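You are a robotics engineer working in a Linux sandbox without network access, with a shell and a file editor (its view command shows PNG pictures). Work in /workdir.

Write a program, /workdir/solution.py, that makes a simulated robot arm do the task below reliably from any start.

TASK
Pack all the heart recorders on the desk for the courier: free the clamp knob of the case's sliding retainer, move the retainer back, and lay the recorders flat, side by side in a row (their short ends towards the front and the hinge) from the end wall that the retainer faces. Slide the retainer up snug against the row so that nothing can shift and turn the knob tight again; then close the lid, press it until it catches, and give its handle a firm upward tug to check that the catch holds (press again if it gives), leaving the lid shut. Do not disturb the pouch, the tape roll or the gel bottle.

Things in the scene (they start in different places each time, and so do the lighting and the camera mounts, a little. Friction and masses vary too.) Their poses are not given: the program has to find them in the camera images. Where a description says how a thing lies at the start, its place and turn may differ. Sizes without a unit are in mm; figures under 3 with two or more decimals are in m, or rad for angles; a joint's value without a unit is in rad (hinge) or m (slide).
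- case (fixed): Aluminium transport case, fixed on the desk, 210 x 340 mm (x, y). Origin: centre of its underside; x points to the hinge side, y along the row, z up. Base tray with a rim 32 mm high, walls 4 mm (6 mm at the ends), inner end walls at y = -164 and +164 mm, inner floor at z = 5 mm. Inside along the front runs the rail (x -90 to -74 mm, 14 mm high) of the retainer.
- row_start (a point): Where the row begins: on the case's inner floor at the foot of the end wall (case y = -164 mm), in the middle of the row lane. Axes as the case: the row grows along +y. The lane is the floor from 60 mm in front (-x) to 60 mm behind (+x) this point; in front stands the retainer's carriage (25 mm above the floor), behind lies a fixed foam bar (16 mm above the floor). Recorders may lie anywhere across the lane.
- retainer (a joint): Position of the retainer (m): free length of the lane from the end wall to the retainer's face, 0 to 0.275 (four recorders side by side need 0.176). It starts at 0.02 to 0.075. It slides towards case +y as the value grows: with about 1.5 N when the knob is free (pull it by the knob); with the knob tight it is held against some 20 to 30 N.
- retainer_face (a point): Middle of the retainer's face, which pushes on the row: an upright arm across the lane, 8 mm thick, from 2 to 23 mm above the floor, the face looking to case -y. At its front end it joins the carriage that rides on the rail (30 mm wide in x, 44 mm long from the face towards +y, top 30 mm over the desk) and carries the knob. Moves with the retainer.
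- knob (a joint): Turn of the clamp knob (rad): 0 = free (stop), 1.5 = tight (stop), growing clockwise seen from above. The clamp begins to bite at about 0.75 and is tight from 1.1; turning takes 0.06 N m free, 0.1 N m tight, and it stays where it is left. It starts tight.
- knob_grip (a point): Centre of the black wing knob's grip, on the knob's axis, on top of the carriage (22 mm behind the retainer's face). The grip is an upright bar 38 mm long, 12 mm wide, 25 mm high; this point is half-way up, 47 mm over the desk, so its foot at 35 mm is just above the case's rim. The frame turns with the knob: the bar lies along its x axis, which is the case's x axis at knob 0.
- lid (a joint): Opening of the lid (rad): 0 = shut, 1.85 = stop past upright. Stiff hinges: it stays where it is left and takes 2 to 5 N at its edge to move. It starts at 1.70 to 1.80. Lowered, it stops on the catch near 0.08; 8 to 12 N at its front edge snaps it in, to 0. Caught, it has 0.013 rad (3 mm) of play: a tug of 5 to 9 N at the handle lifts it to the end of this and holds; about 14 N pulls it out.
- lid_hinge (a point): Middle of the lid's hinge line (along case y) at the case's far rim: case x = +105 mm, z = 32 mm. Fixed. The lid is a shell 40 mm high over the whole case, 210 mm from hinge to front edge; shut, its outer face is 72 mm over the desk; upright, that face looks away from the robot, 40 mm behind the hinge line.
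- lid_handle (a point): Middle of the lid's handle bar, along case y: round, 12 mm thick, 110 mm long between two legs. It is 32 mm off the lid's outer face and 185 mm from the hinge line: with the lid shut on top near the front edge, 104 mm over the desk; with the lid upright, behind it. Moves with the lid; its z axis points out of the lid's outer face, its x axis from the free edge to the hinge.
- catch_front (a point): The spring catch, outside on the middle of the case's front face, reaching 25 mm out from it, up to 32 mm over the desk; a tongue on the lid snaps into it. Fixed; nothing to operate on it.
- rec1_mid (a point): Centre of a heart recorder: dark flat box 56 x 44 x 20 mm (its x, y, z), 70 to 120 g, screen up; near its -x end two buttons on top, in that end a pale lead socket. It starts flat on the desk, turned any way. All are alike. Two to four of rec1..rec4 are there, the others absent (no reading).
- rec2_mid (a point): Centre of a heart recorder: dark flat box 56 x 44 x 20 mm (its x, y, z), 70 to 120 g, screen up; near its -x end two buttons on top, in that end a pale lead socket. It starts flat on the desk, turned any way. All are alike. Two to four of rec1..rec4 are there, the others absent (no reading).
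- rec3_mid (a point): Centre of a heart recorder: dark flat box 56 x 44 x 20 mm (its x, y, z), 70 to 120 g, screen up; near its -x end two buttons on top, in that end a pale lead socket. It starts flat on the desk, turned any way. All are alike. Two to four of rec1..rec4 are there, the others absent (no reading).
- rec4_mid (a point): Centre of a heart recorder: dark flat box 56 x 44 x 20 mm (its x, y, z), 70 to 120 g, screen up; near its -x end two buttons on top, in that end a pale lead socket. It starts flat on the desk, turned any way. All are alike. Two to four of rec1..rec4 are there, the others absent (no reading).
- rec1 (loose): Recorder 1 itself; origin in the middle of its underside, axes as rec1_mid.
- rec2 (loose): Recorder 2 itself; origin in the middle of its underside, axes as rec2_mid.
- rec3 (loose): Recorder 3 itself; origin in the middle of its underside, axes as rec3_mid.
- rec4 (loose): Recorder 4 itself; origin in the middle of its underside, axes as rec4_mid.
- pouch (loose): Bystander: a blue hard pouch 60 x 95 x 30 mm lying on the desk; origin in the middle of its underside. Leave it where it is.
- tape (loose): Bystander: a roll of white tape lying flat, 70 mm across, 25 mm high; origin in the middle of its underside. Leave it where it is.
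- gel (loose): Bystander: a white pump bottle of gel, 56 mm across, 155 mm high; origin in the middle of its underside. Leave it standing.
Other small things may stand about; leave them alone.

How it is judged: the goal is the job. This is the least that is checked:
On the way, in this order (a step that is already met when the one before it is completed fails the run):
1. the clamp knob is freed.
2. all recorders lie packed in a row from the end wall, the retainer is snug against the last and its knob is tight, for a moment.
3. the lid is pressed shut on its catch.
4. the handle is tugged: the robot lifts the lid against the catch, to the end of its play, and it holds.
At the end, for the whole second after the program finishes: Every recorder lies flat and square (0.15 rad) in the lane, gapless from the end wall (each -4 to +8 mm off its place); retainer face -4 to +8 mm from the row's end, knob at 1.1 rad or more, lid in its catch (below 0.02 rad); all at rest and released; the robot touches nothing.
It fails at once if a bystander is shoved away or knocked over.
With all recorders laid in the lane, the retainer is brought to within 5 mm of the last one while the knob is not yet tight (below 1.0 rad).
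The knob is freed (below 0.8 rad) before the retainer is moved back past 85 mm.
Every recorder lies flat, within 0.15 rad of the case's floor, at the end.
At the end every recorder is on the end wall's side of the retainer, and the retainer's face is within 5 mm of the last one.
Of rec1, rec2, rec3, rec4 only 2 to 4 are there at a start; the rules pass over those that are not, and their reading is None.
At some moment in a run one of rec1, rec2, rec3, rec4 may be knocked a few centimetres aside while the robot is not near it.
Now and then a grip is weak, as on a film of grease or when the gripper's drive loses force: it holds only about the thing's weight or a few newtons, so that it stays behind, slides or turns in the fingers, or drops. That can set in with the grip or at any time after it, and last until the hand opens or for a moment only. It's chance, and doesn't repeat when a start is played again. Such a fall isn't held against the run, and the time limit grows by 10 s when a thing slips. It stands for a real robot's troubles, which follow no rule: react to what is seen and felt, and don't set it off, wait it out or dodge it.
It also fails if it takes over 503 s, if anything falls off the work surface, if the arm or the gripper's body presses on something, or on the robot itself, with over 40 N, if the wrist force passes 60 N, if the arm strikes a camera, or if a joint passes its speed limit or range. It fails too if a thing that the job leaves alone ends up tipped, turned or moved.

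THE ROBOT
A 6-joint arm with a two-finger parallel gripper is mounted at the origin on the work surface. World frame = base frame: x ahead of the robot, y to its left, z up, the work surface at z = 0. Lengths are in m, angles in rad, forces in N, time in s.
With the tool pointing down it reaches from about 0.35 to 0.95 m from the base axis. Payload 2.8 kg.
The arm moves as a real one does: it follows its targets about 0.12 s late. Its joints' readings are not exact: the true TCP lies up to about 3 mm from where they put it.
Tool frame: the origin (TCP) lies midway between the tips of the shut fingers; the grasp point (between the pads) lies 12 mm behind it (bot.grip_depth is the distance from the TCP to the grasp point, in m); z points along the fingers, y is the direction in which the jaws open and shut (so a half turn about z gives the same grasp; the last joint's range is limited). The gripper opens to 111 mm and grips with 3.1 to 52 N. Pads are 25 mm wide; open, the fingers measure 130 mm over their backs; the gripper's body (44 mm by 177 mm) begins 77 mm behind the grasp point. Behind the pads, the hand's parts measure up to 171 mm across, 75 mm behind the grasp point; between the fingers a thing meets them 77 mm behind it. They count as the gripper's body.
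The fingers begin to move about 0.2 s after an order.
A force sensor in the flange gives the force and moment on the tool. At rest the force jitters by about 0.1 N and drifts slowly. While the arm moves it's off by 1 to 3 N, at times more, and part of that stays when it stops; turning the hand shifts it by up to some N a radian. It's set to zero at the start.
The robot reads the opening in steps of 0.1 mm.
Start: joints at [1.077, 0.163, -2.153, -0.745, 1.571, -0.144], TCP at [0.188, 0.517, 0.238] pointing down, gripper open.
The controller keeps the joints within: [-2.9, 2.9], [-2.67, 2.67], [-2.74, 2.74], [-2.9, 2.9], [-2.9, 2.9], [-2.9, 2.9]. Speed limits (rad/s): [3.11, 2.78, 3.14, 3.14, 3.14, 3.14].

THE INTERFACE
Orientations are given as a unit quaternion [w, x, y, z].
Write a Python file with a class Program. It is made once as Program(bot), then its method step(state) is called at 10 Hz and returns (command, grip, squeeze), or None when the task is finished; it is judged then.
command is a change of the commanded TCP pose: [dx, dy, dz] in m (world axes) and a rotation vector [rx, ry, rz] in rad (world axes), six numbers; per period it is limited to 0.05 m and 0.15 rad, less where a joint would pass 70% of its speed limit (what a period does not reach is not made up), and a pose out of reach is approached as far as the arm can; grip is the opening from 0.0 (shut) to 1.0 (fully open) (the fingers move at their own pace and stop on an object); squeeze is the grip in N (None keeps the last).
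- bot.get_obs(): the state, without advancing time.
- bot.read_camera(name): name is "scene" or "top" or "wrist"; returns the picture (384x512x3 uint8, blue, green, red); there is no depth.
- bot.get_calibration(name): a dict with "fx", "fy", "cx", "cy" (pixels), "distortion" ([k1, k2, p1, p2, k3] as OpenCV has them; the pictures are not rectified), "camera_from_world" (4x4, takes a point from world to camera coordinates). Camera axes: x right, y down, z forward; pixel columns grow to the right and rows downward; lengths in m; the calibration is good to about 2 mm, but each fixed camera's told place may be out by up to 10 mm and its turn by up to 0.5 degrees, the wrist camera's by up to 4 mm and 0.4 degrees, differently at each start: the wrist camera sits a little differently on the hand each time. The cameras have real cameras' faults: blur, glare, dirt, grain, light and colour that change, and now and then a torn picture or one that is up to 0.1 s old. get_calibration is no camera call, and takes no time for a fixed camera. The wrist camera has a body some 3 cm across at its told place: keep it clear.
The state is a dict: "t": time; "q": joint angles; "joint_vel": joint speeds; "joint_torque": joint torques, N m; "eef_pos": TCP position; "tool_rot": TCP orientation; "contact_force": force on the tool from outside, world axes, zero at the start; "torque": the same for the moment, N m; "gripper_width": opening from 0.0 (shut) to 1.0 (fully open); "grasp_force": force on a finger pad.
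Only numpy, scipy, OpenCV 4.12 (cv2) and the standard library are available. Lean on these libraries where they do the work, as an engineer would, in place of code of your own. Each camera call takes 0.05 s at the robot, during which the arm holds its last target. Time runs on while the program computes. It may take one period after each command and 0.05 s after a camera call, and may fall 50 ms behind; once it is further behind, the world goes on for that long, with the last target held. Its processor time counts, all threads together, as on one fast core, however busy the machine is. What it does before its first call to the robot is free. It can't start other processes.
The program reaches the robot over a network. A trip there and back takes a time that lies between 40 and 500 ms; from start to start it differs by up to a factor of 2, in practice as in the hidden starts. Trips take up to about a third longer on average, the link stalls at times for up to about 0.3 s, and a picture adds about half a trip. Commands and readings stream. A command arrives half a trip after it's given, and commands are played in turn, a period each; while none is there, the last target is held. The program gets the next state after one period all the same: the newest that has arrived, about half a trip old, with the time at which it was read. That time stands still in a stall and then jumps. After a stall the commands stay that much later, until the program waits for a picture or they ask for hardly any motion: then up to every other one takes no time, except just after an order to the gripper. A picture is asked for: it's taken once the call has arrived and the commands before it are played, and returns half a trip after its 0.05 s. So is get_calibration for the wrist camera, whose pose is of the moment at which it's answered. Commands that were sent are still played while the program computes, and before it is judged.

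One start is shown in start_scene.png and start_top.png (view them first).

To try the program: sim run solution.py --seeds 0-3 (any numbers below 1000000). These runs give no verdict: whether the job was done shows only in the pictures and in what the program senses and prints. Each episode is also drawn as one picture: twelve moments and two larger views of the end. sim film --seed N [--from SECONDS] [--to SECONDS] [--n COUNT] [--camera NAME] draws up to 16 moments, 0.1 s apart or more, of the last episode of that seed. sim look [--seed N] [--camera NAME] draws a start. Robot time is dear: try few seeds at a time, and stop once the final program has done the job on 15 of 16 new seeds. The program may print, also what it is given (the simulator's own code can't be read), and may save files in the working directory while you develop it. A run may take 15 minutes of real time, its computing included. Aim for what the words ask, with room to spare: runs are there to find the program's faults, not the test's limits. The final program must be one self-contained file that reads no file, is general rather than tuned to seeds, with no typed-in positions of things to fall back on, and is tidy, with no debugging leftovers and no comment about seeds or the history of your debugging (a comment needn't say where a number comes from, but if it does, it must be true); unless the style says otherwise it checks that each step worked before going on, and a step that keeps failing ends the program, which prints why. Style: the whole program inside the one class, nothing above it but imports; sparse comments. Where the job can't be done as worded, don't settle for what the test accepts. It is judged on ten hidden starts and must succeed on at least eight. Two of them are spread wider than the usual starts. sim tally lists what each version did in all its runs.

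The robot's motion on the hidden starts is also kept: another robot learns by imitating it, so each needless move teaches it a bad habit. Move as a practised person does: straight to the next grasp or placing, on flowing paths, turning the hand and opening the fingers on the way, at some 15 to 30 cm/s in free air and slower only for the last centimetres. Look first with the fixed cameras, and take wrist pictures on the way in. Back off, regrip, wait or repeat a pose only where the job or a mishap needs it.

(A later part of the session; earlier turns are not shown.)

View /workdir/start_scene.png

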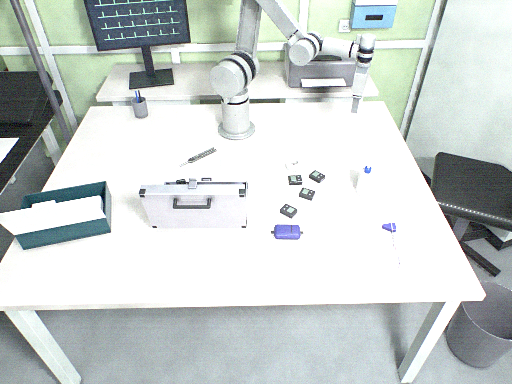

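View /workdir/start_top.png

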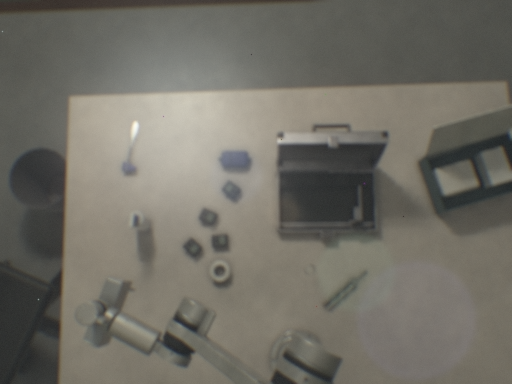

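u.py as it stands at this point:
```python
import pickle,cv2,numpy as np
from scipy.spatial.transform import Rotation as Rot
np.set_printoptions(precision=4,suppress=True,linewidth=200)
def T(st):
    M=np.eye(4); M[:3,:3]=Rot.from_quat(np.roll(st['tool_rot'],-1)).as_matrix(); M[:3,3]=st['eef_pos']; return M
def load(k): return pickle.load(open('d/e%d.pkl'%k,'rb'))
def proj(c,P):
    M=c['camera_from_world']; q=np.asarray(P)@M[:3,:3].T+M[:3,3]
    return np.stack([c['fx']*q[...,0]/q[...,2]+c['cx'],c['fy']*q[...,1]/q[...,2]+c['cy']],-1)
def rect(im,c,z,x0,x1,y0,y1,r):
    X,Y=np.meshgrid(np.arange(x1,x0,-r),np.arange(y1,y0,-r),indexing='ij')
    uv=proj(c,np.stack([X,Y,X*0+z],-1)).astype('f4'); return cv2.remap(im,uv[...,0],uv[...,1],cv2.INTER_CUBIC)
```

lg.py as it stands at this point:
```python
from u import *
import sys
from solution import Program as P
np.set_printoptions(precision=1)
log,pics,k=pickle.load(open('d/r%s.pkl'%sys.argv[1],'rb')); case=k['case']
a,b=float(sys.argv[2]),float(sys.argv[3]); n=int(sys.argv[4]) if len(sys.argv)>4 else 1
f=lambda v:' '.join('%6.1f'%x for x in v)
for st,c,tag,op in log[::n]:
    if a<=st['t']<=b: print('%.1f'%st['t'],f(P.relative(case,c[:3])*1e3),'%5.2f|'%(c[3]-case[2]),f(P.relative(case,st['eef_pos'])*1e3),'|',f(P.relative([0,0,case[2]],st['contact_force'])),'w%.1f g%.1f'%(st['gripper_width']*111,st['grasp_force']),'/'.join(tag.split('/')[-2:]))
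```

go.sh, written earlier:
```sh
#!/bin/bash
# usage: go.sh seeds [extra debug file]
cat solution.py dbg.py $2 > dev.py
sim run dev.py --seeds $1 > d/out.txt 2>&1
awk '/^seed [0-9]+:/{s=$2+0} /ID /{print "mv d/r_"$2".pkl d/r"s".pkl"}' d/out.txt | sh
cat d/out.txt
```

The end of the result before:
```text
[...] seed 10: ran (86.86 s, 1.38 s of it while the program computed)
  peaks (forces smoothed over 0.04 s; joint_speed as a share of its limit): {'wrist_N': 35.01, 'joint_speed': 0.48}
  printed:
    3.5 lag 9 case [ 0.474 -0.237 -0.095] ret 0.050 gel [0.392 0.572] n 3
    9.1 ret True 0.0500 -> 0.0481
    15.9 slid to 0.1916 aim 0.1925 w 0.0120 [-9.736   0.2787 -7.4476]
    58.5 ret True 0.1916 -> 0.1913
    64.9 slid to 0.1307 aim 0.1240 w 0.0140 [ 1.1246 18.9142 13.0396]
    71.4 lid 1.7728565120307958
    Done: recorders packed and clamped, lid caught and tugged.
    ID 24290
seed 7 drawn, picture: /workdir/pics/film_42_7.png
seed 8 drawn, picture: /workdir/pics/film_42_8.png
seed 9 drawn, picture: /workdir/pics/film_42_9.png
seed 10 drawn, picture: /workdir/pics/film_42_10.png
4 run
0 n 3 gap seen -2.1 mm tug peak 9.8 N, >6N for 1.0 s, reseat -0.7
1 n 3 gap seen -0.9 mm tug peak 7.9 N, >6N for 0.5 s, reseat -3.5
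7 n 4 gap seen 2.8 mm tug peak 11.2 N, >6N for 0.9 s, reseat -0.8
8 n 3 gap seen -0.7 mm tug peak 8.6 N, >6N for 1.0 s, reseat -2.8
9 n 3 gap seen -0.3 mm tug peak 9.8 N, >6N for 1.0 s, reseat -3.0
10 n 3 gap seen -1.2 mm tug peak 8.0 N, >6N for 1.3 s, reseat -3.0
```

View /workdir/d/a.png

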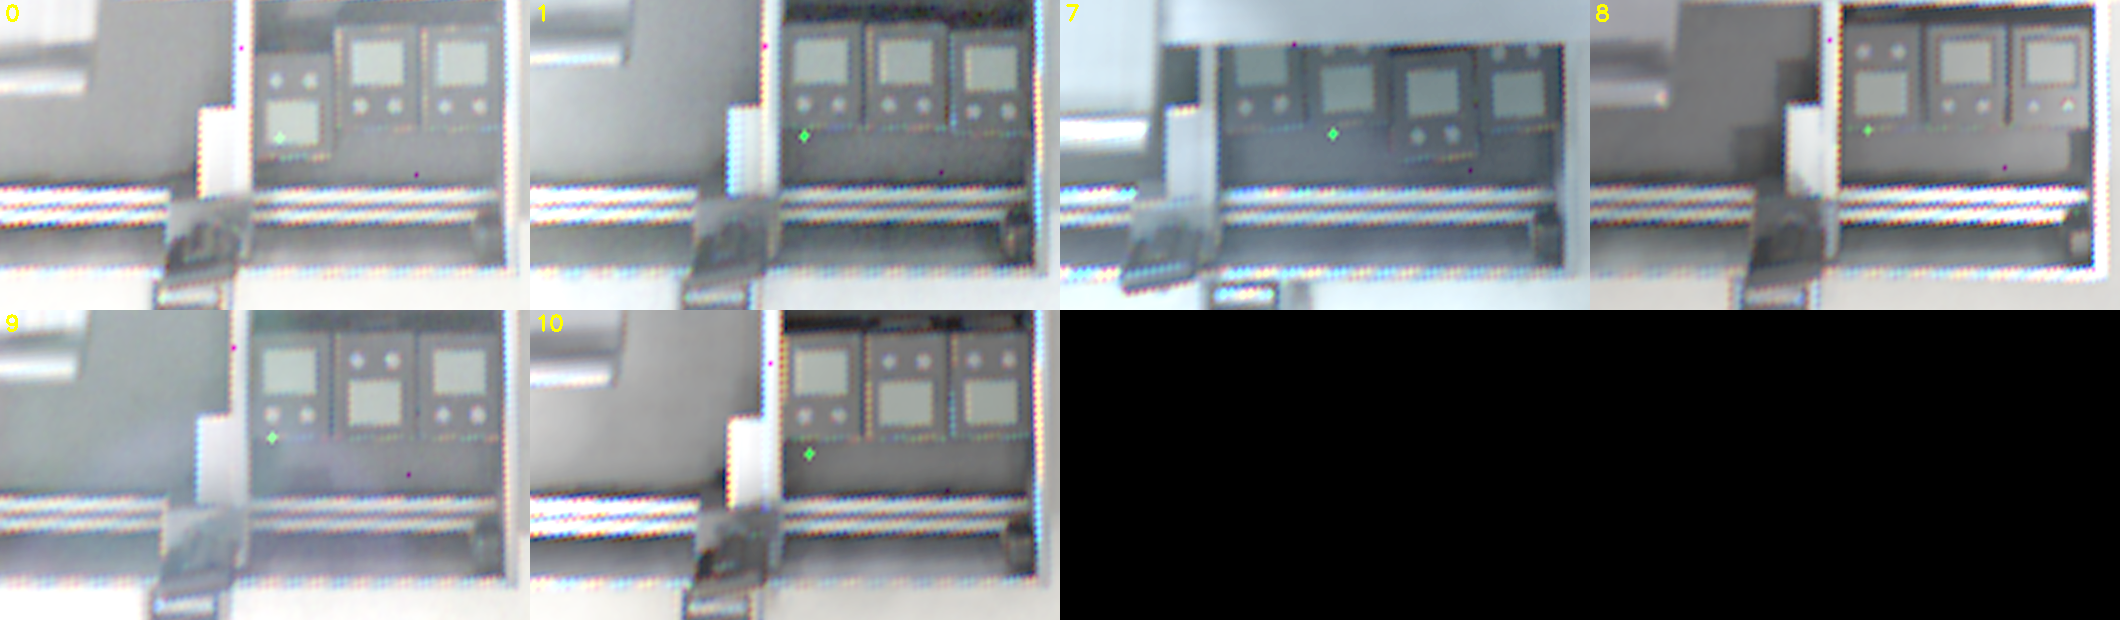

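```bash
cd /workdir; cat > pk.py <<'E'
from u import *
import sys,itertools
for s in sys.argv[1:]:
    log,pics,k=pickle.load(open('d/r%s.pkl'%s,'rb'))
    F=np.array([l[0]['contact_force'] for l in log]); g=np.array([l[0]['grasp_force'] for l in log]); base=F[0]; out={}
    for i,l in enumerate(log):
        if 'look' in l[2] and g[i]<.2 or l[2].endswith('travel/glide') and g[i]<.2: base=.5*base+.5*F[i]
        tag=log[max(0,i-k['lag'])][2].split('/'); key=next((t for t in tag[::-1] if t not in('glide','wait','settle','grip','release','look','travel')),'')
        f=np.linalg.norm(F[i]-base)
        if f>out.get(key,(0,))[0]: out[key]=(f,l[0]['t'])
    print(s,*['%s %.0f@%.1f'%(a,*b) for a,b in out.items() if b[0]>9])
E
python3 pk.py 0 1 7 8 9 10; python3 lg.py 9 63.8 68.5; sim tally | tail -5
```

```text
0 take_knob 13@56.1 turn_knob 21@60.7 slide 19@59.0 pull_retainer 12@13.8 lay 15@36.4 clamp_row 20@61.5 shut_lid 20@75.7 swing_lid 16@68.7 feel_down 28@71.6 tug_handle 19@75.4
1 take_knob 13@61.9 turn_knob 23@67.0 slide 22@66.8 swing_lid 15@76.5 feel_down 10@79.5 tug_handle 18@83.7
7 take_knob 9@65.9 turn_knob 25@68.4 slide 25@68.2 swing_lid 17@77.2 feel_down 32@80.2 tug_handle 19@84.3
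8 take_knob 12@56.4 turn_knob 19@60.1 slide 20@57.9 swing_lid 17@67.9 feel_down 32@71.0 tug_handle 17@75.1
9 turn_knob 24@56.0 slide 24@54.6 pull_retainer 9@13.9 clamp_row 24@56.9 shut_lid 19@71.8 swing_lid 25@64.2 feel_down 39@67.4 tug_handle 35@67.6
10 take_knob 15@63.4 turn_knob 25@65.9 slide 25@65.8 lay 21@28.5 shut_lid 10@84.5 swing_lid 16@75.7 feel_down 34@79.6 tug_handle 17@84.2
63.9  -78.3   -0.0   76.3 -1.57|  -54.5   -0.7  123.4 |   -5.8    1.3    0.2 w22.0 g0.4 swing_lid/glide
64.0  -78.9   -0.0   74.8 -1.57|  -63.0   -0.5  108.9 |   -6.2    0.6   -1.4 w22.0 g0.3 swing_lid/glide
64.0  -78.9   -0.0   74.8 -1.57|  -68.2   -0.4   99.5 |   -6.6    1.0    0.2 w22.0 g0.3 press_lid/settle
64.1  -78.9   -0.0   74.8 -1.57|  -71.4   -0.3   93.3 |   -7.1    1.0   -0.4 w22.0 g0.2 press_lid/settle
64.2  -78.9   -0.0   74.8 -1.57|  -73.6   -0.6   87.9 |  -15.5    8.7   21.6 w22.0 g10.9 press_lid/settle
64.3  -78.9   -0.0   74.8 -1.57|  -74.7   -0.5   84.3 |   -6.0    5.4   13.1 w22.0 g7.0 press_lid/settle
64.5  -78.9   -0.0   74.8 -1.57|  -75.7   -0.5   81.2 |   -1.4    2.3    6.0 w21.9 g3.4 press_lid/settle
64.5  -78.9   -0.0   74.8 -1.57|  -76.5   -0.5   79.7 |   -3.0    0.6    3.8 w21.9 g2.1 press_lid/settle
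64.6  -78.9   -0.0   74.8 -1.57|  -77.4   -0.4   78.5 |   -4.4   -0.9    2.0 w22.0 g1.2 press_lid/settle
64.8  -78.9   -0.0   74.8 -1.57|  -78.4   -0.1   77.1 |   -6.2    0.2    0.3 w22.0 g0.1 press_lid/settle
64.8  -78.9   -0.0   74.8 -1.57|  -78.8   -0.1   76.4 |   -6.3    0.4    0.1 w22.0 g0.0 press_lid/settle
65.0  -78.9   -0.0   74.1 -1.57|  -78.9    0.2   75.8 |   -6.0    0.4    0.2 w22.0 g0.0 press_lid/feel_down
65.0  -78.9   -0.0   73.7 -1.57|  -79.0    0.4   75.6 |   -6.2    0.3   -0.1 w22.0 g0.0 press_lid/feel_down
65.1  -78.9   -0.0   73.5 -1.57|  -79.0    0.4   75.4 |   -6.2    0.4   -0.0 w22.0 g0.0 press_lid/feel_down
65.2  -78.9   -0.0   73.4 -1.57|  -79.0    0.5   75.3 |   -6.3    0.3   -0.0 w22.0 g0.0 press_lid/feel_down
65.3  -78.9   -0.0   73.4 -1.57|  -79.0    0.5   75.3 |   -6.5    0.4   -0.2 w22.0 g0.0 press_lid/feel_down
65.5  -78.9   -0.0   73.3 -1.57|  -79.0    0.5   75.3 |   -6.2    0.5   -0.0 w22.0 g0.0 press_lid/feel_down
65.5  -78.9   -0.0   73.3 -1.57|  -79.2    0.7   74.6 |   -6.5    1.0   -0.2 w22.0 g0.0 press_lid/feel_down
65.7  -78.9   -0.0   73.0 -1.57|  -79.1    0.6   74.1 |   -6.3    0.7   -0.1 w22.0 g0.0 press_lid/feel_down
65.7  -78.9   -0.0   72.8 -1.57|  -79.2    0.6   73.8 |   -6.3    0.6   -0.4 w22.0 g0.0 press_lid/feel_down
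65.8  -78.9   -0.0   72.4 -1.57|  -79.1    0.6   73.7 |   -6.8    0.5   -0.8 w22.0 g0.0 press_lid/feel_down
65.9  -78.9   -0.0   72.2 -1.57|  -79.0    0.6   73.8 |   -6.8    0.6   -1.0 w22.0 g0.0 press_lid/feel_down
66.0  -78.9   -0.0   72.0 -1.57|  -79.0    0.5   73.9 |   -6.7    0.5   -0.9 w22.0 g0.0 press_lid/feel_down
66.2  -78.9   -0.0   71.9 -1.57|  -78.9    0.5   73.9 |   -6.4    0.9   -0.8 w22.0 g0.0 press_lid/feel_down
66.2  -78.9   -0.0   71.9 -1.57|  -78.8    0.4   73.9 |   -6.9    0.8   -0.4 w22.0 g0.0 press_lid/feel_down
66.3  -78.9   -0.0   71.9 -1.57|  -78.9    0.5   73.5 |   -6.5    0.3   -0.1 w22.0 g0.2 press_lid/feel_down
66.4  -78.9   -0.0   71.6 -1.57|  -78.9    0.5   73.1 |   -6.8    0.4    0.1 w22.0 g0.3 press_lid/feel_down
66.6  -78.9   -0.0   71.3 -1.57|  -79.0    0.5   72.6 |   -6.9   -0.1    0.4 w22.0 g0.3 press_lid/feel_down
66.6  -78.9   -0.0   71.2 -1.57|  -78.9    0.5   72.6 |   -7.3    0.5    1.6 w22.0 g0.8 press_lid/feel_down
66.7  -78.9   -0.0   70.9 -1.57|  -78.9    0.5   72.5 |   -8.6    1.5    2.9 w22.0 g1.7 press_lid/feel_down
66.8  -78.9   -0.0   70.8 -1.57|  -78.9    0.5   72.5 |   -9.1    1.3    3.7 w22.0 g2.1 press_lid/feel_down
66.9  -78.9   -0.0   70.7 -1.57|  -78.8    0.5   72.5 |   -9.6    1.9    4.1 w21.9 g2.4 press_lid/feel_down
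67.0  -79.1   -0.0   73.4 -1.57|  -78.8    0.4   72.5 |  -12.7    3.6    8.2 w21.9 g4.3 tug_handle/glide
67.2  -79.7   -0.0   78.9 -1.57|  -78.7    0.3   72.3 |  -21.0    8.3   19.6 w21.9 g10.1 tug_handle/glide
67.2  -80.8   -0.0   82.2 -1.57|  -78.7    0.3   72.3 |  -24.0    9.9   23.3 w21.9 g11.9 tug_handle/glide
67.4  -82.3   -0.0   83.5 -1.57|  -78.6    0.3   72.2 |  -28.7   12.6   29.0 w21.9 g14.8 tug_handle/glide
67.5  -84.2    0.0   83.7 -1.57|  -78.5    0.2   72.2 |  -24.6   10.9   26.3 w21.9 g13.5 tug_handle/glide
67.6  -85.8   -0.0   83.6 -1.57|  -78.5    0.2   72.2 |  -26.4   11.6   28.5 w21.9 g14.7 tug_handle/glide
67.6  -87.0    0.0   83.6 -1.57|  -78.5    0.2   72.2 |  -26.3   11.5   26.7 w21.9 g14.0 tug_handle/glide
67.7  -87.7    0.0   83.5 -1.57|  -80.2    1.3   72.8 |   -6.6    0.8   -0.7 w22.0 g0.0 tug_handle/glide
67.8  -88.0   -0.0   83.5 -1.57|  -83.9    1.9   73.7 |   -7.1    1.3   -0.5 w22.0 g0.0 tug_handle/glide
67.9  -88.0   -0.0   83.5 -1.57|  -85.6   -0.4   76.4 |   -7.1    1.2   -0.6 w22.0 g0.0 tug_handle/wait
68.0  -88.0   -0.0   83.5 -1.57|  -86.7   -2.0   79.8 |   -6.8    1.0   -0.5 w22.0 g0.0 tug_handle/wait
68.1  -88.0   -0.0   83.5 -1.57|  -87.2   -2.2   81.1 |   -6.6    0.7   -0.7 w22.0 g0.0 tug_handle/grip
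68.2  -88.0   -0.0   83.5 -1.57|  -87.5   -2.2   81.5 |   -6.3    0.4    0.4 w22.0 g0.0 tug_handle/grip
68.3  -88.0   -0.0   83.5 -1.57|  -88.7   -1.9   81.0 |   -5.9    1.1    0.2 w22.0 g0.0 tug_handle/grip
68.4  -88.0   -0.0   83.5 -1.57|  -89.8   -1.7   80.9 |   -5.8   -0.1    0.3 w22.0 g0.0 tug_handle/grip
version 6, dev.py: 2 runs, on seeds 4-5; peak wrist force 22 N, highest fall 3 mm, largest shift of a thing to be left alone 0 mm
version 7, dev.py: 2 runs, on seeds 0-1; peak wrist force 42 N, highest fall 4 mm, largest shift of a thing to be left alone 0 mm
version 8, dev.py: 2 runs, on seeds 0-1; peak wrist force 26 N, highest fall 0 mm, largest shift of a thing to be left alone 0 mm
version 9, dev.py: 4 runs, on seeds 7-10; peak wrist force 42 N, highest fall 0 mm, largest shift of a thing to be left alone 0 mm
The program as it stands hasn't run.
```

```bash
cd /workdir && cat -n solution.py | sed -n 1,430p
```

```bash
cd /workdir && cat -n solution.py | sed -n 431,900p
```

```bash
cd /workdir && cat go.sh dbg.py ed.py pk.py vf.py lg.py; sim tally; ls
```

```text
     1	from collections import deque
     2	from types import SimpleNamespace
     3	
     4	import cv2
     5	import numpy as np
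     6	from scipy.optimize import least_squares, linear_sum_assignment
     7	from scipy.spatial.transform import Rotation
     8	
     9	
    10	class Program:
    11	    """Packs the heart recorders, clamps them with the retainer, shuts the lid and tugs its handle.
    12	
    13	    A hand pose is (x, y, z, yaw, tilt); a flat pose is (x, y, yaw). The steps are generators of hand poses.
    14	    """
    15	
    16	    PERIOD = 0.1
    17	    FULL_OPENING = 0.111
    18	    TRIES = 4
    19	    CELL, FINE = 0.004, 0.0015
    20	    FACE_TURN = np.pi / 16
    21	    HALF = np.array([0.028, 0.022, 0.010])
    22	    # In the case's frame.
    23	    WALL = -0.164
    24	    FLOOR = 0.005
    25	    LANE = -0.007
    26	    RAIL = -0.082
    27	    LID_FACE = 0.072
    28	    KNOB_BEHIND = 0.022
    29	    KNOB_WIDTH = 0.012
    30	    FULL_BACK = 0.268
    31	    FREE, TIGHT = 0.2, 1.42
    32	    TIP_HEIGHT = 0.006
    33	    CARRY = 0.07
    34	    GAP = 0.0035
    35	
    36	    def __init__(self, bot):
    37	        self.bot = bot
    38	        self.state = self.pose = self.rotation = None
    39	        self.opening, self.squeeze = self.FULL_OPENING, 10.0
    40	        self.tare = np.zeros(3)
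    41	        self.loose, self.row, self.missed, self.phantoms = [], [], [], []
    42	        self.holding = self.case_fixed = False
    43	        self.faces = [self.face_slopes(i * self.FACE_TURN) for i in range(32)]
    44	        self.job = self.run()
    45	
    46	    def step(self, state):
    47	        self.state = state
    48	        if self.pose is None:
    49	            self.adopt_measured_pose()
    50	        try:
    51	            goal = np.array(next(self.job), float)
    52	        except StopIteration:
    53	            print("Done: recorders packed and clamped, lid caught and tugged.")
    54	            return None
    55	        except RuntimeError as reason:
    56	            print("Stopped:", reason)
    57	            return None
    58	        rotation = self.attitude(goal)
    59	        command = np.r_[goal[:3] - self.pose[:3], (rotation * self.rotation.inv()).as_rotvec()]
    60	        self.pose, self.rotation = goal, rotation
    61	        return command, self.opening / self.FULL_OPENING, self.squeeze
    62	
    63	    # ---- The job ----
    64	
    65	    def run(self):
    66	        self.survey()
    67	        yield from self.free_retainer()
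    68	        for _ in range(2 * self.TRIES):
    69	            yield from self.load_recorders()
    70	            yield from self.inspect()
    71	            if not self.loose and (yield from self.clamp_row()):
    72	                break
    73	        else:
    74	            raise RuntimeError("the recorders could not be brought into a clamped row")
    75	        yield from self.shut_lid()
    76	
    77	    def survey(self):
    78	        top, scene = self.fixed_view("top"), self.fixed_view("scene")
    79	        asked = self.bot.get_obs()["t"]
    80	        self.lens = self.bot.get_calibration("wrist")
    81	        self.lag = round((self.bot.get_obs()["t"] - asked) / self.PERIOD) + 3
    82	        self.mount = self.lens["camera_from_world"] @ self.tool_frame(self.bot.get_obs())
    83	        wrist = self.calibrate_mount()
    84	        self.case = self.rough_case(top)
    85	        self.case_from_top = self.case.copy()
    86	        self.retainer = self.find_retainer(top, np.arange(0.01, 0.09, 0.002), 0.005)
    87	        self.knob = 1.3
    88	        self.find_bystanders(top, scene, wrist)
    89	        self.loose = self.scan_desk(top, scene)
    90	        self.first_seen = [r.pose[:2] for r in self.loose]
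    91	        self.count = len(self.loose)
    92	        if not self.loose:
    93	            raise RuntimeError("no recorder is to be seen on the desk")
    94	
    95	    def free_retainer(self):
    96	        yield from self.view_knob()
    97	        needed = sum(2 * self.choose_grasp(r).reach + self.GAP for r in self.loose)
    98	        yield from self.pull_retainer(min(self.FULL_BACK, needed + 0.05))
    99	
   100	    def load_recorders(self):
   101	        for _ in range(4 * self.TRIES):
   102	            if not self.loose:
   103	                return
   104	            # Strays in the case go first, then whatever is easiest to reach.
   105	            grasp = min(map(self.choose_grasp, self.loose), key=lambda g: (
   106	                not self.in_case(g.pose), g.cost, np.linalg.norm(g.pose[:2] - self.case[:2])))
   107	            if self.free_slot(grasp.reach) is None and not self.in_case(grasp.pose):
   108	                yield from self.make_room()
   109	                continue
   110	            grasp = yield from self.pick(grasp)
   111	            if grasp:
   112	                yield from self.lay(grasp)
   113	        raise RuntimeError("the recorders keep getting away")
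   114	
   115	    def pick(self, grasp):
   116	        target = grasp.target
   117	        for _ in range(self.TRIES):
   118	            hover = grasp.pose + [0, 0, self.CARRY, 0, 0]
   119	            yield from self.travel(hover, grasp.opening)
   120	            if not (yield from self.look_for(target)):
   121	                return self.give_up_on(target)
   122	            if target not in self.loose:
   123	                return None
   124	            grasp = self.choose_grasp(target)
   125	            if np.linalg.norm(grasp.pose[:2] - self.pose[:2]) < 0.03 and abs(grasp.pose[3] - self.pose[3]) < 0.5:
   126	                break
   127	        self.opening = grasp.opening
   128	        above = grasp.pose + [0, 0, 0.044, 0, 0]
   129	        if grasp.clearance > 0.002 and not target.perched:
   130	            yield from self.glide([above, grasp.pose], landing=True)
   131	        else:
   132	            yield from self.glide([above, grasp.pose + [0, 0, 0.022, 0, 0]], landing=True)
   133	            yield from self.settle()
   134	            self.tare = np.array(self.state["contact_force"])
   135	            yield from self.feel_down(grasp.pose[2], 4)
   136	        yield from self.grip(14)
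   137	        if abs(self.width() - grasp.width) > 0.005:
   138	            print("The fingers missed the recorder.")
   139	            yield from self.release(grasp.opening)
   140	            return None
   141	        self.loose.remove(target)
   142	        self.holding = True
   143	        return grasp
   144	
   145	    def look_for(self, target):
   146	        for attempt in range(2):
   147	            if attempt:
   148	                back = self.place([0, 0, self.pose[3]], [-0.04, 0, 0.05])
   149	                yield from self.travel(self.pose + np.r_[back, 0, 0])
   150	            view = yield from self.look()
   151	            if target in self.note(self.find_recorders(view, self.where(target), [0.08 + 0.06 * attempt] * 2)):
   152	                return True
   153	        return False
   154	
   155	    def give_up_on(self, target):
   156	        """The inspection will look for it again; a dark spot that twice shows no recorder's face is something else."""
   157	        self.loose.remove(target)
   158	        near = lambda spots: any(np.linalg.norm(spot - target.pose[:2]) < 0.015 for spot in spots)
   159	        if target.rough and near(self.missed):
   160	            print("A dark thing on the desk shows no recorder's face; leaving it.")
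   161	            self.phantoms.append(target.pose[:2])
   162	            self.count -= near(self.first_seen)
   163	        elif target.rough:
   164	            self.missed.append(target.pose[:2])
   165	
   166	    def lay(self, grasp):
   167	        yaw = -np.pi / 2 if grasp.lengthwise else 0.0
   168	        slot = self.free_slot(grasp.reach) or self.WALL + self.retainer - grasp.reach
   169	        dropped = lambda: self.width() < grasp.width - 0.008
   170	        # Stopping a little short keeps the slot and its neighbour in view.
   171	        yield from self.travel(self.at(self.LANE, slot + 0.035, self.CARRY - 0.006, yaw), stop=dropped)
   172	        lost_at = self.state["eef_pos"]
   173	        if not dropped():
   174	            view = yield from self.look()
   175	        if dropped():
   176	            yield from self.find_dropped(lost_at, grasp.opening)
   177	            return
   178	        held = self.find_held(view, grasp)
   179	        self.update_row(view, held, slot)
   180	        slot = self.free_slot(max(grasp.reach, held.extent[0 if grasp.lengthwise else 1]))
   181	        if slot is None:
   182	            yield from self.put_back(grasp)
   183	            return
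   184	        offset = self.place([0, 0, yaw], held.centre[:2] * [1, -1])
   185	        height = self.FLOOR + max(self.TIP_HEIGHT, held.centre[2] + held.extent[2]) + 0.0008
   186	        goal = self.at(self.LANE - offset[0], slot - offset[1], height, yaw)
   187	        yield from self.glide([goal + [0, 0, 0.036, 0, 0], goal], landing=True)
   188	        self.row.append(self.Recorder(self.at(self.LANE, slot, 0, 0)[[0, 1, 3]]))
   189	        yield from self.release(grasp.opening)
   190	
   191	    def put_back(self, grasp):
   192	        yield from self.travel(grasp.pose + [0, 0, self.CARRY, 0, 0])
   193	        yield from self.glide([grasp.pose + [0, 0, 0.002, 0, 0]], landing=True)
   194	        yield from self.release(grasp.opening)
   195	        self.loose.append(grasp.target)
   196	        yield from self.make_room()
   197	
   198	    def find_dropped(self, where, opening):
   199	        print("A recorder slipped out of the fingers.")
   200	        self.holding = False
   201	        yield from self.travel(np.r_[where[:2], 0.13, self.pose[3:]], opening)
   202	        view = yield from self.look()
   203	        self.note(self.find_recorders(view, np.r_[where[:2], 0], [0.16, 0.16]))
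   204	
   205	    def inspect(self):
   206	        """From above the knob: is every recorder square in the lane, and none left on the desk?"""
   207	        view = yield from self.view_knob()
   208	        for attempt in range(2):
   209	            if attempt:
   210	                view = yield from self.look()
   211	            seen = self.note(self.find_recorders(view, self.case, [0.09, 0.16]), 0.3)
   212	            if all(r in seen for r in self.row):
   213	                break
   214	        if len(self.row) + len(self.loose) < 4:
   215	            self.note(self.scan_desk(self.fixed_view("top"), self.fixed_view("scene")))
   216	        if not self.loose and len(self.row) < self.count:
   217	            raise RuntimeError("a recorder is missing or does not lie screen up")
   218	
   219	    def make_room(self):
   220	        yield from self.view_knob()
   221	        yield from self.take_knob()
   222	        yield from self.push_row()
   223	        yield from self.pull_retainer(self.FULL_BACK)
   224	        yield from self.inspect()
   225	
   226	    # ---- The retainer ----
   227	
   228	    def knob_pose(self, retainer, turn, z=0.041):
   229	        return self.at(self.RAIL, self.WALL + retainer + self.KNOB_BEHIND, z, -turn)
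   230	
   231	    def view_knob(self):
   232	        yield from self.travel(self.knob_pose(self.retainer, self.knob, max(0.1, 0.55 * self.retainer)), 0.038)
   233	        for _ in range(self.TRIES):
   234	            view = yield from self.look()
   235	            if self.refine_case(view) and self.refine_retainer(view):
   236	                return view
   237	        raise RuntimeError("the wrist camera cannot make out the case and its retainer")
   238	
   239	    def take_knob(self):
   240	        if self.pose[2] > 0.06:
   241	            yield from self.glide([self.knob_pose(self.retainer, self.knob, 0.08),
   242	                                   self.knob_pose(self.retainer, self.knob)], landing=True)
   243	        if self.opening > 0:
   244	            yield from self.grip(9)
   245	        return (yield from self.centre_on_knob())
   246	
   247	    def centre_on_knob(self):
   248	        """Jaws held apart by a sideways load mean the hand is off the knob's axis: give way to the load."""
   249	        jaws = self.attitude(self.pose).apply([0, 1, 0])
   250	        excess, load = self.width() - self.KNOB_WIDTH, self.force() @ jaws
   251	        if 0.002 < excess < 0.016 and abs(load) > self.squeeze:
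   252	            yield from self.glide([self.pose + np.r_[jaws * np.sign(load) * excess / 2, 0, 0]])
   253	            yield from self.settle()
   254	        return abs(self.width() - self.KNOB_WIDTH) < 0.003
   255	
   256	    def turn_knob(self, turn, shift=0.0):
   257	        """The bar has turned with the hand if the pads still lie flat on it."""
   258	        centre = self.pose[:3] + self.place([0, 0, self.case[2]], [0, shift, 0])
   259	        yield from self.glide([np.r_[centre, self.case[2] - (0.8 * self.knob + 0.2 * turn), 0],
   260	                               np.r_[centre, self.case[2] - turn, 0]])
   261	        self.knob = turn
   262	        yield from self.settle()
   263	        return (yield from self.centre_on_knob())
   264	
   265	    def recover_knob(self):
   266	        print("The knob did not follow the hand; taking it again.")
   267	        yield from self.release(0.05)
   268	        self.knob = (self.FREE + self.TIGHT) / 2
   269	        yield from self.travel(np.r_[self.pose[:2], 0.1, self.case[2] - self.knob, 0])
   270	        self.refine_retainer((yield from self.look()))
   271	
   272	    def slide(self, position, speed):
   273	        """Slide along the rail and learn from the jaws where the retainer is."""
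   274	        x = self.relative(self.case, self.pose[:2])[0]
   275	        goal = self.at(x, self.WALL + position + self.KNOB_BEHIND, self.pose[2], -self.knob)
   276	        way = np.sign(self.relative(self.case, goal[:2])[1] - self.relative(self.case, self.pose[:2])[1])
   277	        yield from self.glide([goal], speed, stop=lambda: self.width() > self.KNOB_WIDTH + 0.016)
   278	        yield from self.settle()
   279	        hand = self.relative(self.case, self.state["eef_pos"])[1] - self.WALL - self.KNOB_BEHIND
   280	        self.retainer = hand - way * (self.width() - self.KNOB_WIDTH) / 2
   281	
   282	    def loosen(self):
   283	        if not (yield from self.take_knob()):
   284	            return False
   285	        if self.knob > self.FREE:
   286	            return (yield from self.turn_knob(self.FREE))
   287	        return True
   288	
   289	    def pull_retainer(self, position):
   290	        for _ in range(self.TRIES):
   291	            if (yield from self.loosen()):
   292	                yield from self.slide(position, 0.12)
   293	                if abs(self.retainer - position) < 0.005 and self.width() > 0.009:
   294	                    yield from self.release(0.03)
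   295	                    return
   296	            yield from self.recover_knob()
   297	        raise RuntimeError("the retainer cannot be freed and moved back")
   298	
   299	    def push_row(self):
   300	        """The jaws give at twice their squeeze, so aiming a little past the row's end presses it home gently."""
   301	        end = len(self.row) * 2 * self.HALF[1]
   302	        for beyond in (0.008, 0.012, 0.016):
   303	            yield from self.slide(end - beyond, 0.06)
   304	            pushing = self.relative([0, 0, self.case[2]], self.force())[1] > 9
   305	            if pushing or self.width() > self.KNOB_WIDTH + 0.004:
   306	                return pushing and -0.008 < self.retainer - end < 0.004
   307	        return False
   308	
   309	    def clamp_row(self):
   310	        for _ in range(self.TRIES):
   311	            if (yield from self.loosen()):
   312	                if not (yield from self.push_row()):
   313	                    print("The retainer did not come snug against the row.")
   314	                    yield from self.release(0.05)
   315	                    self.row = []
   316	                    return False
   317	                overshoot = self.WALL + self.retainer + self.KNOB_BEHIND - self.relative(self.case, self.pose[:2])[1]
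   318	                if (yield from self.turn_knob(self.TIGHT, overshoot - 0.0015)):
   319	                    yield from self.release(0.028)
   320	                    return True
   321	            yield from self.recover_knob()
   322	        raise RuntimeError("the knob cannot be turned tight")
   323	
   324	    # ---- The lid ----
   325	
   326	    def handle_pose(self, angle, depth, tilt=None):
   327	        """The handle's bar lies between the fingers, at this depth behind their tips."""
   328	        tilt = -0.12 * np.clip(angle / 1.75, 0, 1) if tilt is None else tilt
   329	        x, _, z = self.on_lid(angle, 0.185, 0.072)
   330	        return self.at(x + depth * np.sin(tilt), 0, z - depth * np.cos(tilt), -np.pi / 2, tilt)
   331	
   332	    def shut_lid(self):
   333	        angle = None
   334	        for _ in range(self.TRIES + 1):
   335	            if angle is None:
   336	                yield from self.travel(self.handle_pose(1.75, -0.075), 0.025)
   337	                angle = yield from self.find_lid(np.arange(1.45, 1.9, 0.004))
   338	            if angle is None:
   339	                break
   340	            yield from self.swing_lid(angle)
   341	            caught = (yield from self.press_lid()) and (yield from self.tug_handle())
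   342	            yield from self.release(0.036)
   343	            yield from self.glide([self.handle_pose(0, -0.035, self.pose[4] / 2)])
   344	            if caught:
   345	                yield from self.wait(2)
   346	                return
   347	            print("The catch was not felt to hold; pressing again.")
   348	            angle = yield from self.find_lid(np.arange(-0.05, 0.2, 0.004))
   349	        raise RuntimeError("the lid cannot be brought to hold in its catch")
   350	
   351	    def swing_lid(self, start):
   352	        """The bar rides loosely between the fingers; near the end their tips come down on the lid."""
   353	        self.opening, self.squeeze = 0.025, 10.0
   354	        self.tare = np.array(self.state["contact_force"])
   355	        end = 0.015
   356	        if start < 0.3:
   357	            yield from self.glide([self.handle_pose(start, -0.03), self.handle_pose(max(start, end), 0.02)], landing=True)
   358	        else:
   359	            yield from self.glide([self.handle_pose(start, -0.045), self.handle_pose(start, 0.016)], landing=True)
   360	        self.opening = 0.022
   361	        depth = lambda angle: np.interp(angle, [0.2, 0.7], [0.032, 0.016])
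   362	        arc = [self.handle_pose(a, depth(a)) for a in np.linspace(max(start, end), end, 40)[1:]]
   363	        yield from self.glide(arc if start > 0.1 else arc[-1:], 0.18, landing=True)
   364	
   365	    def press_lid(self):
   366	        yield from self.settle()
   367	        yield from self.feel_down(self.LID_FACE - 0.009, 5, self.LID_FACE + 0.004)
   368	        return abs(self.state["eef_pos"][2] - self.LID_FACE) < 0.005
   369	
   370	    def tug_handle(self):
   371	        """Pull with the fingers along the handle's arc: the squeeze then sets how hard they can pull before they slide."""
   372	        tilt = -np.arctan2(0.072, 0.185)
   373	        shut = self.handle_pose(0, 0.022, tilt)
   374	        yield from self.glide([self.handle_pose(0, 0.02), shut])
   375	        yield from self.wait(2)
   376	        yield from self.grip(4.1)
   377	        if abs(self.width() - 0.012) > 0.008:
   378	            return False
   379	        up = -self.attitude(shut).apply([0, 0, 1])
   380	        firm, adjusted = 0, -self.lag
   381	        for period in range(28 + self.lag):
   382	            pull = -self.force() @ up * np.hypot(0.072, 0.185) / 0.185
   383	            firm = firm + 1 if pull > 6.5 else 0
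   384	            if firm == 3:
   385	                # Seat the lid again before letting go.
   386	                yield from self.glide([shut])
   387	                self.squeeze = 7.0
   388	                yield from self.glide([shut - np.r_[0.004 * up, 0, 0]], 0.015)
   389	                return True
   390	            sliding = (self.state["eef_pos"] - shut[:3]) @ up > 0.0045
   391	            if sliding and not firm and period > adjusted + self.lag:
   392	                self.squeeze, adjusted = min(self.squeeze * 8.2 / max(pull, 5.5), 8), period
   393	            yield self.pose + np.r_[up, 0, 0] * (0.0005 if period < 28 else 0)
   394	        return False
   395	
   396	    # ---- Motion ----
   397	
   398	    @staticmethod
   399	    def attitude(pose):
   400	        return Rotation.from_euler("ZX", [pose[3], np.pi + pose[4]])
   401	
   402	    @staticmethod
   403	    def tool_frame(state):
   404	        frame = np.eye(4)
   405	        frame[:3, :3] = Rotation.from_quat(np.roll(state["tool_rot"], -1)).as_matrix()
   406	        frame[:3, 3] = state["eef_pos"]
   407	        return frame
   408	
   409	    def measured_pose(self, state):
   410	        frame = self.tool_frame(state)
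   411	        return np.r_[frame[:3, 3], np.arctan2(frame[1, 0], frame[0, 0]), np.arctan2(-frame[2, 1], -frame[2, 2])]
   412	
   413	    def adopt_measured_pose(self):
   414	        self.pose = self.measured_pose(self.state)
   415	        self.rotation = Rotation.from_matrix(self.tool_frame(self.state)[:3, :3])
   416	
   417	    def at(self, x, y, z, yaw, tilt=0.0):
   418	        """Hand pose given in the case's frame."""
   419	        return np.r_[self.place(self.case, [x, y, z]), self.case[2] + yaw, tilt]
   420	
   421	    def width(self):
   422	        return self.bot.get_obs()["gripper_width"] * self.FULL_OPENING
   423	
   424	    def force(self):
   425	        return self.state["contact_force"] - self.tare
   426	
   427	    def wait(self, periods):
   428	        for _ in range(periods):
   429	            yield self.pose
   430
```

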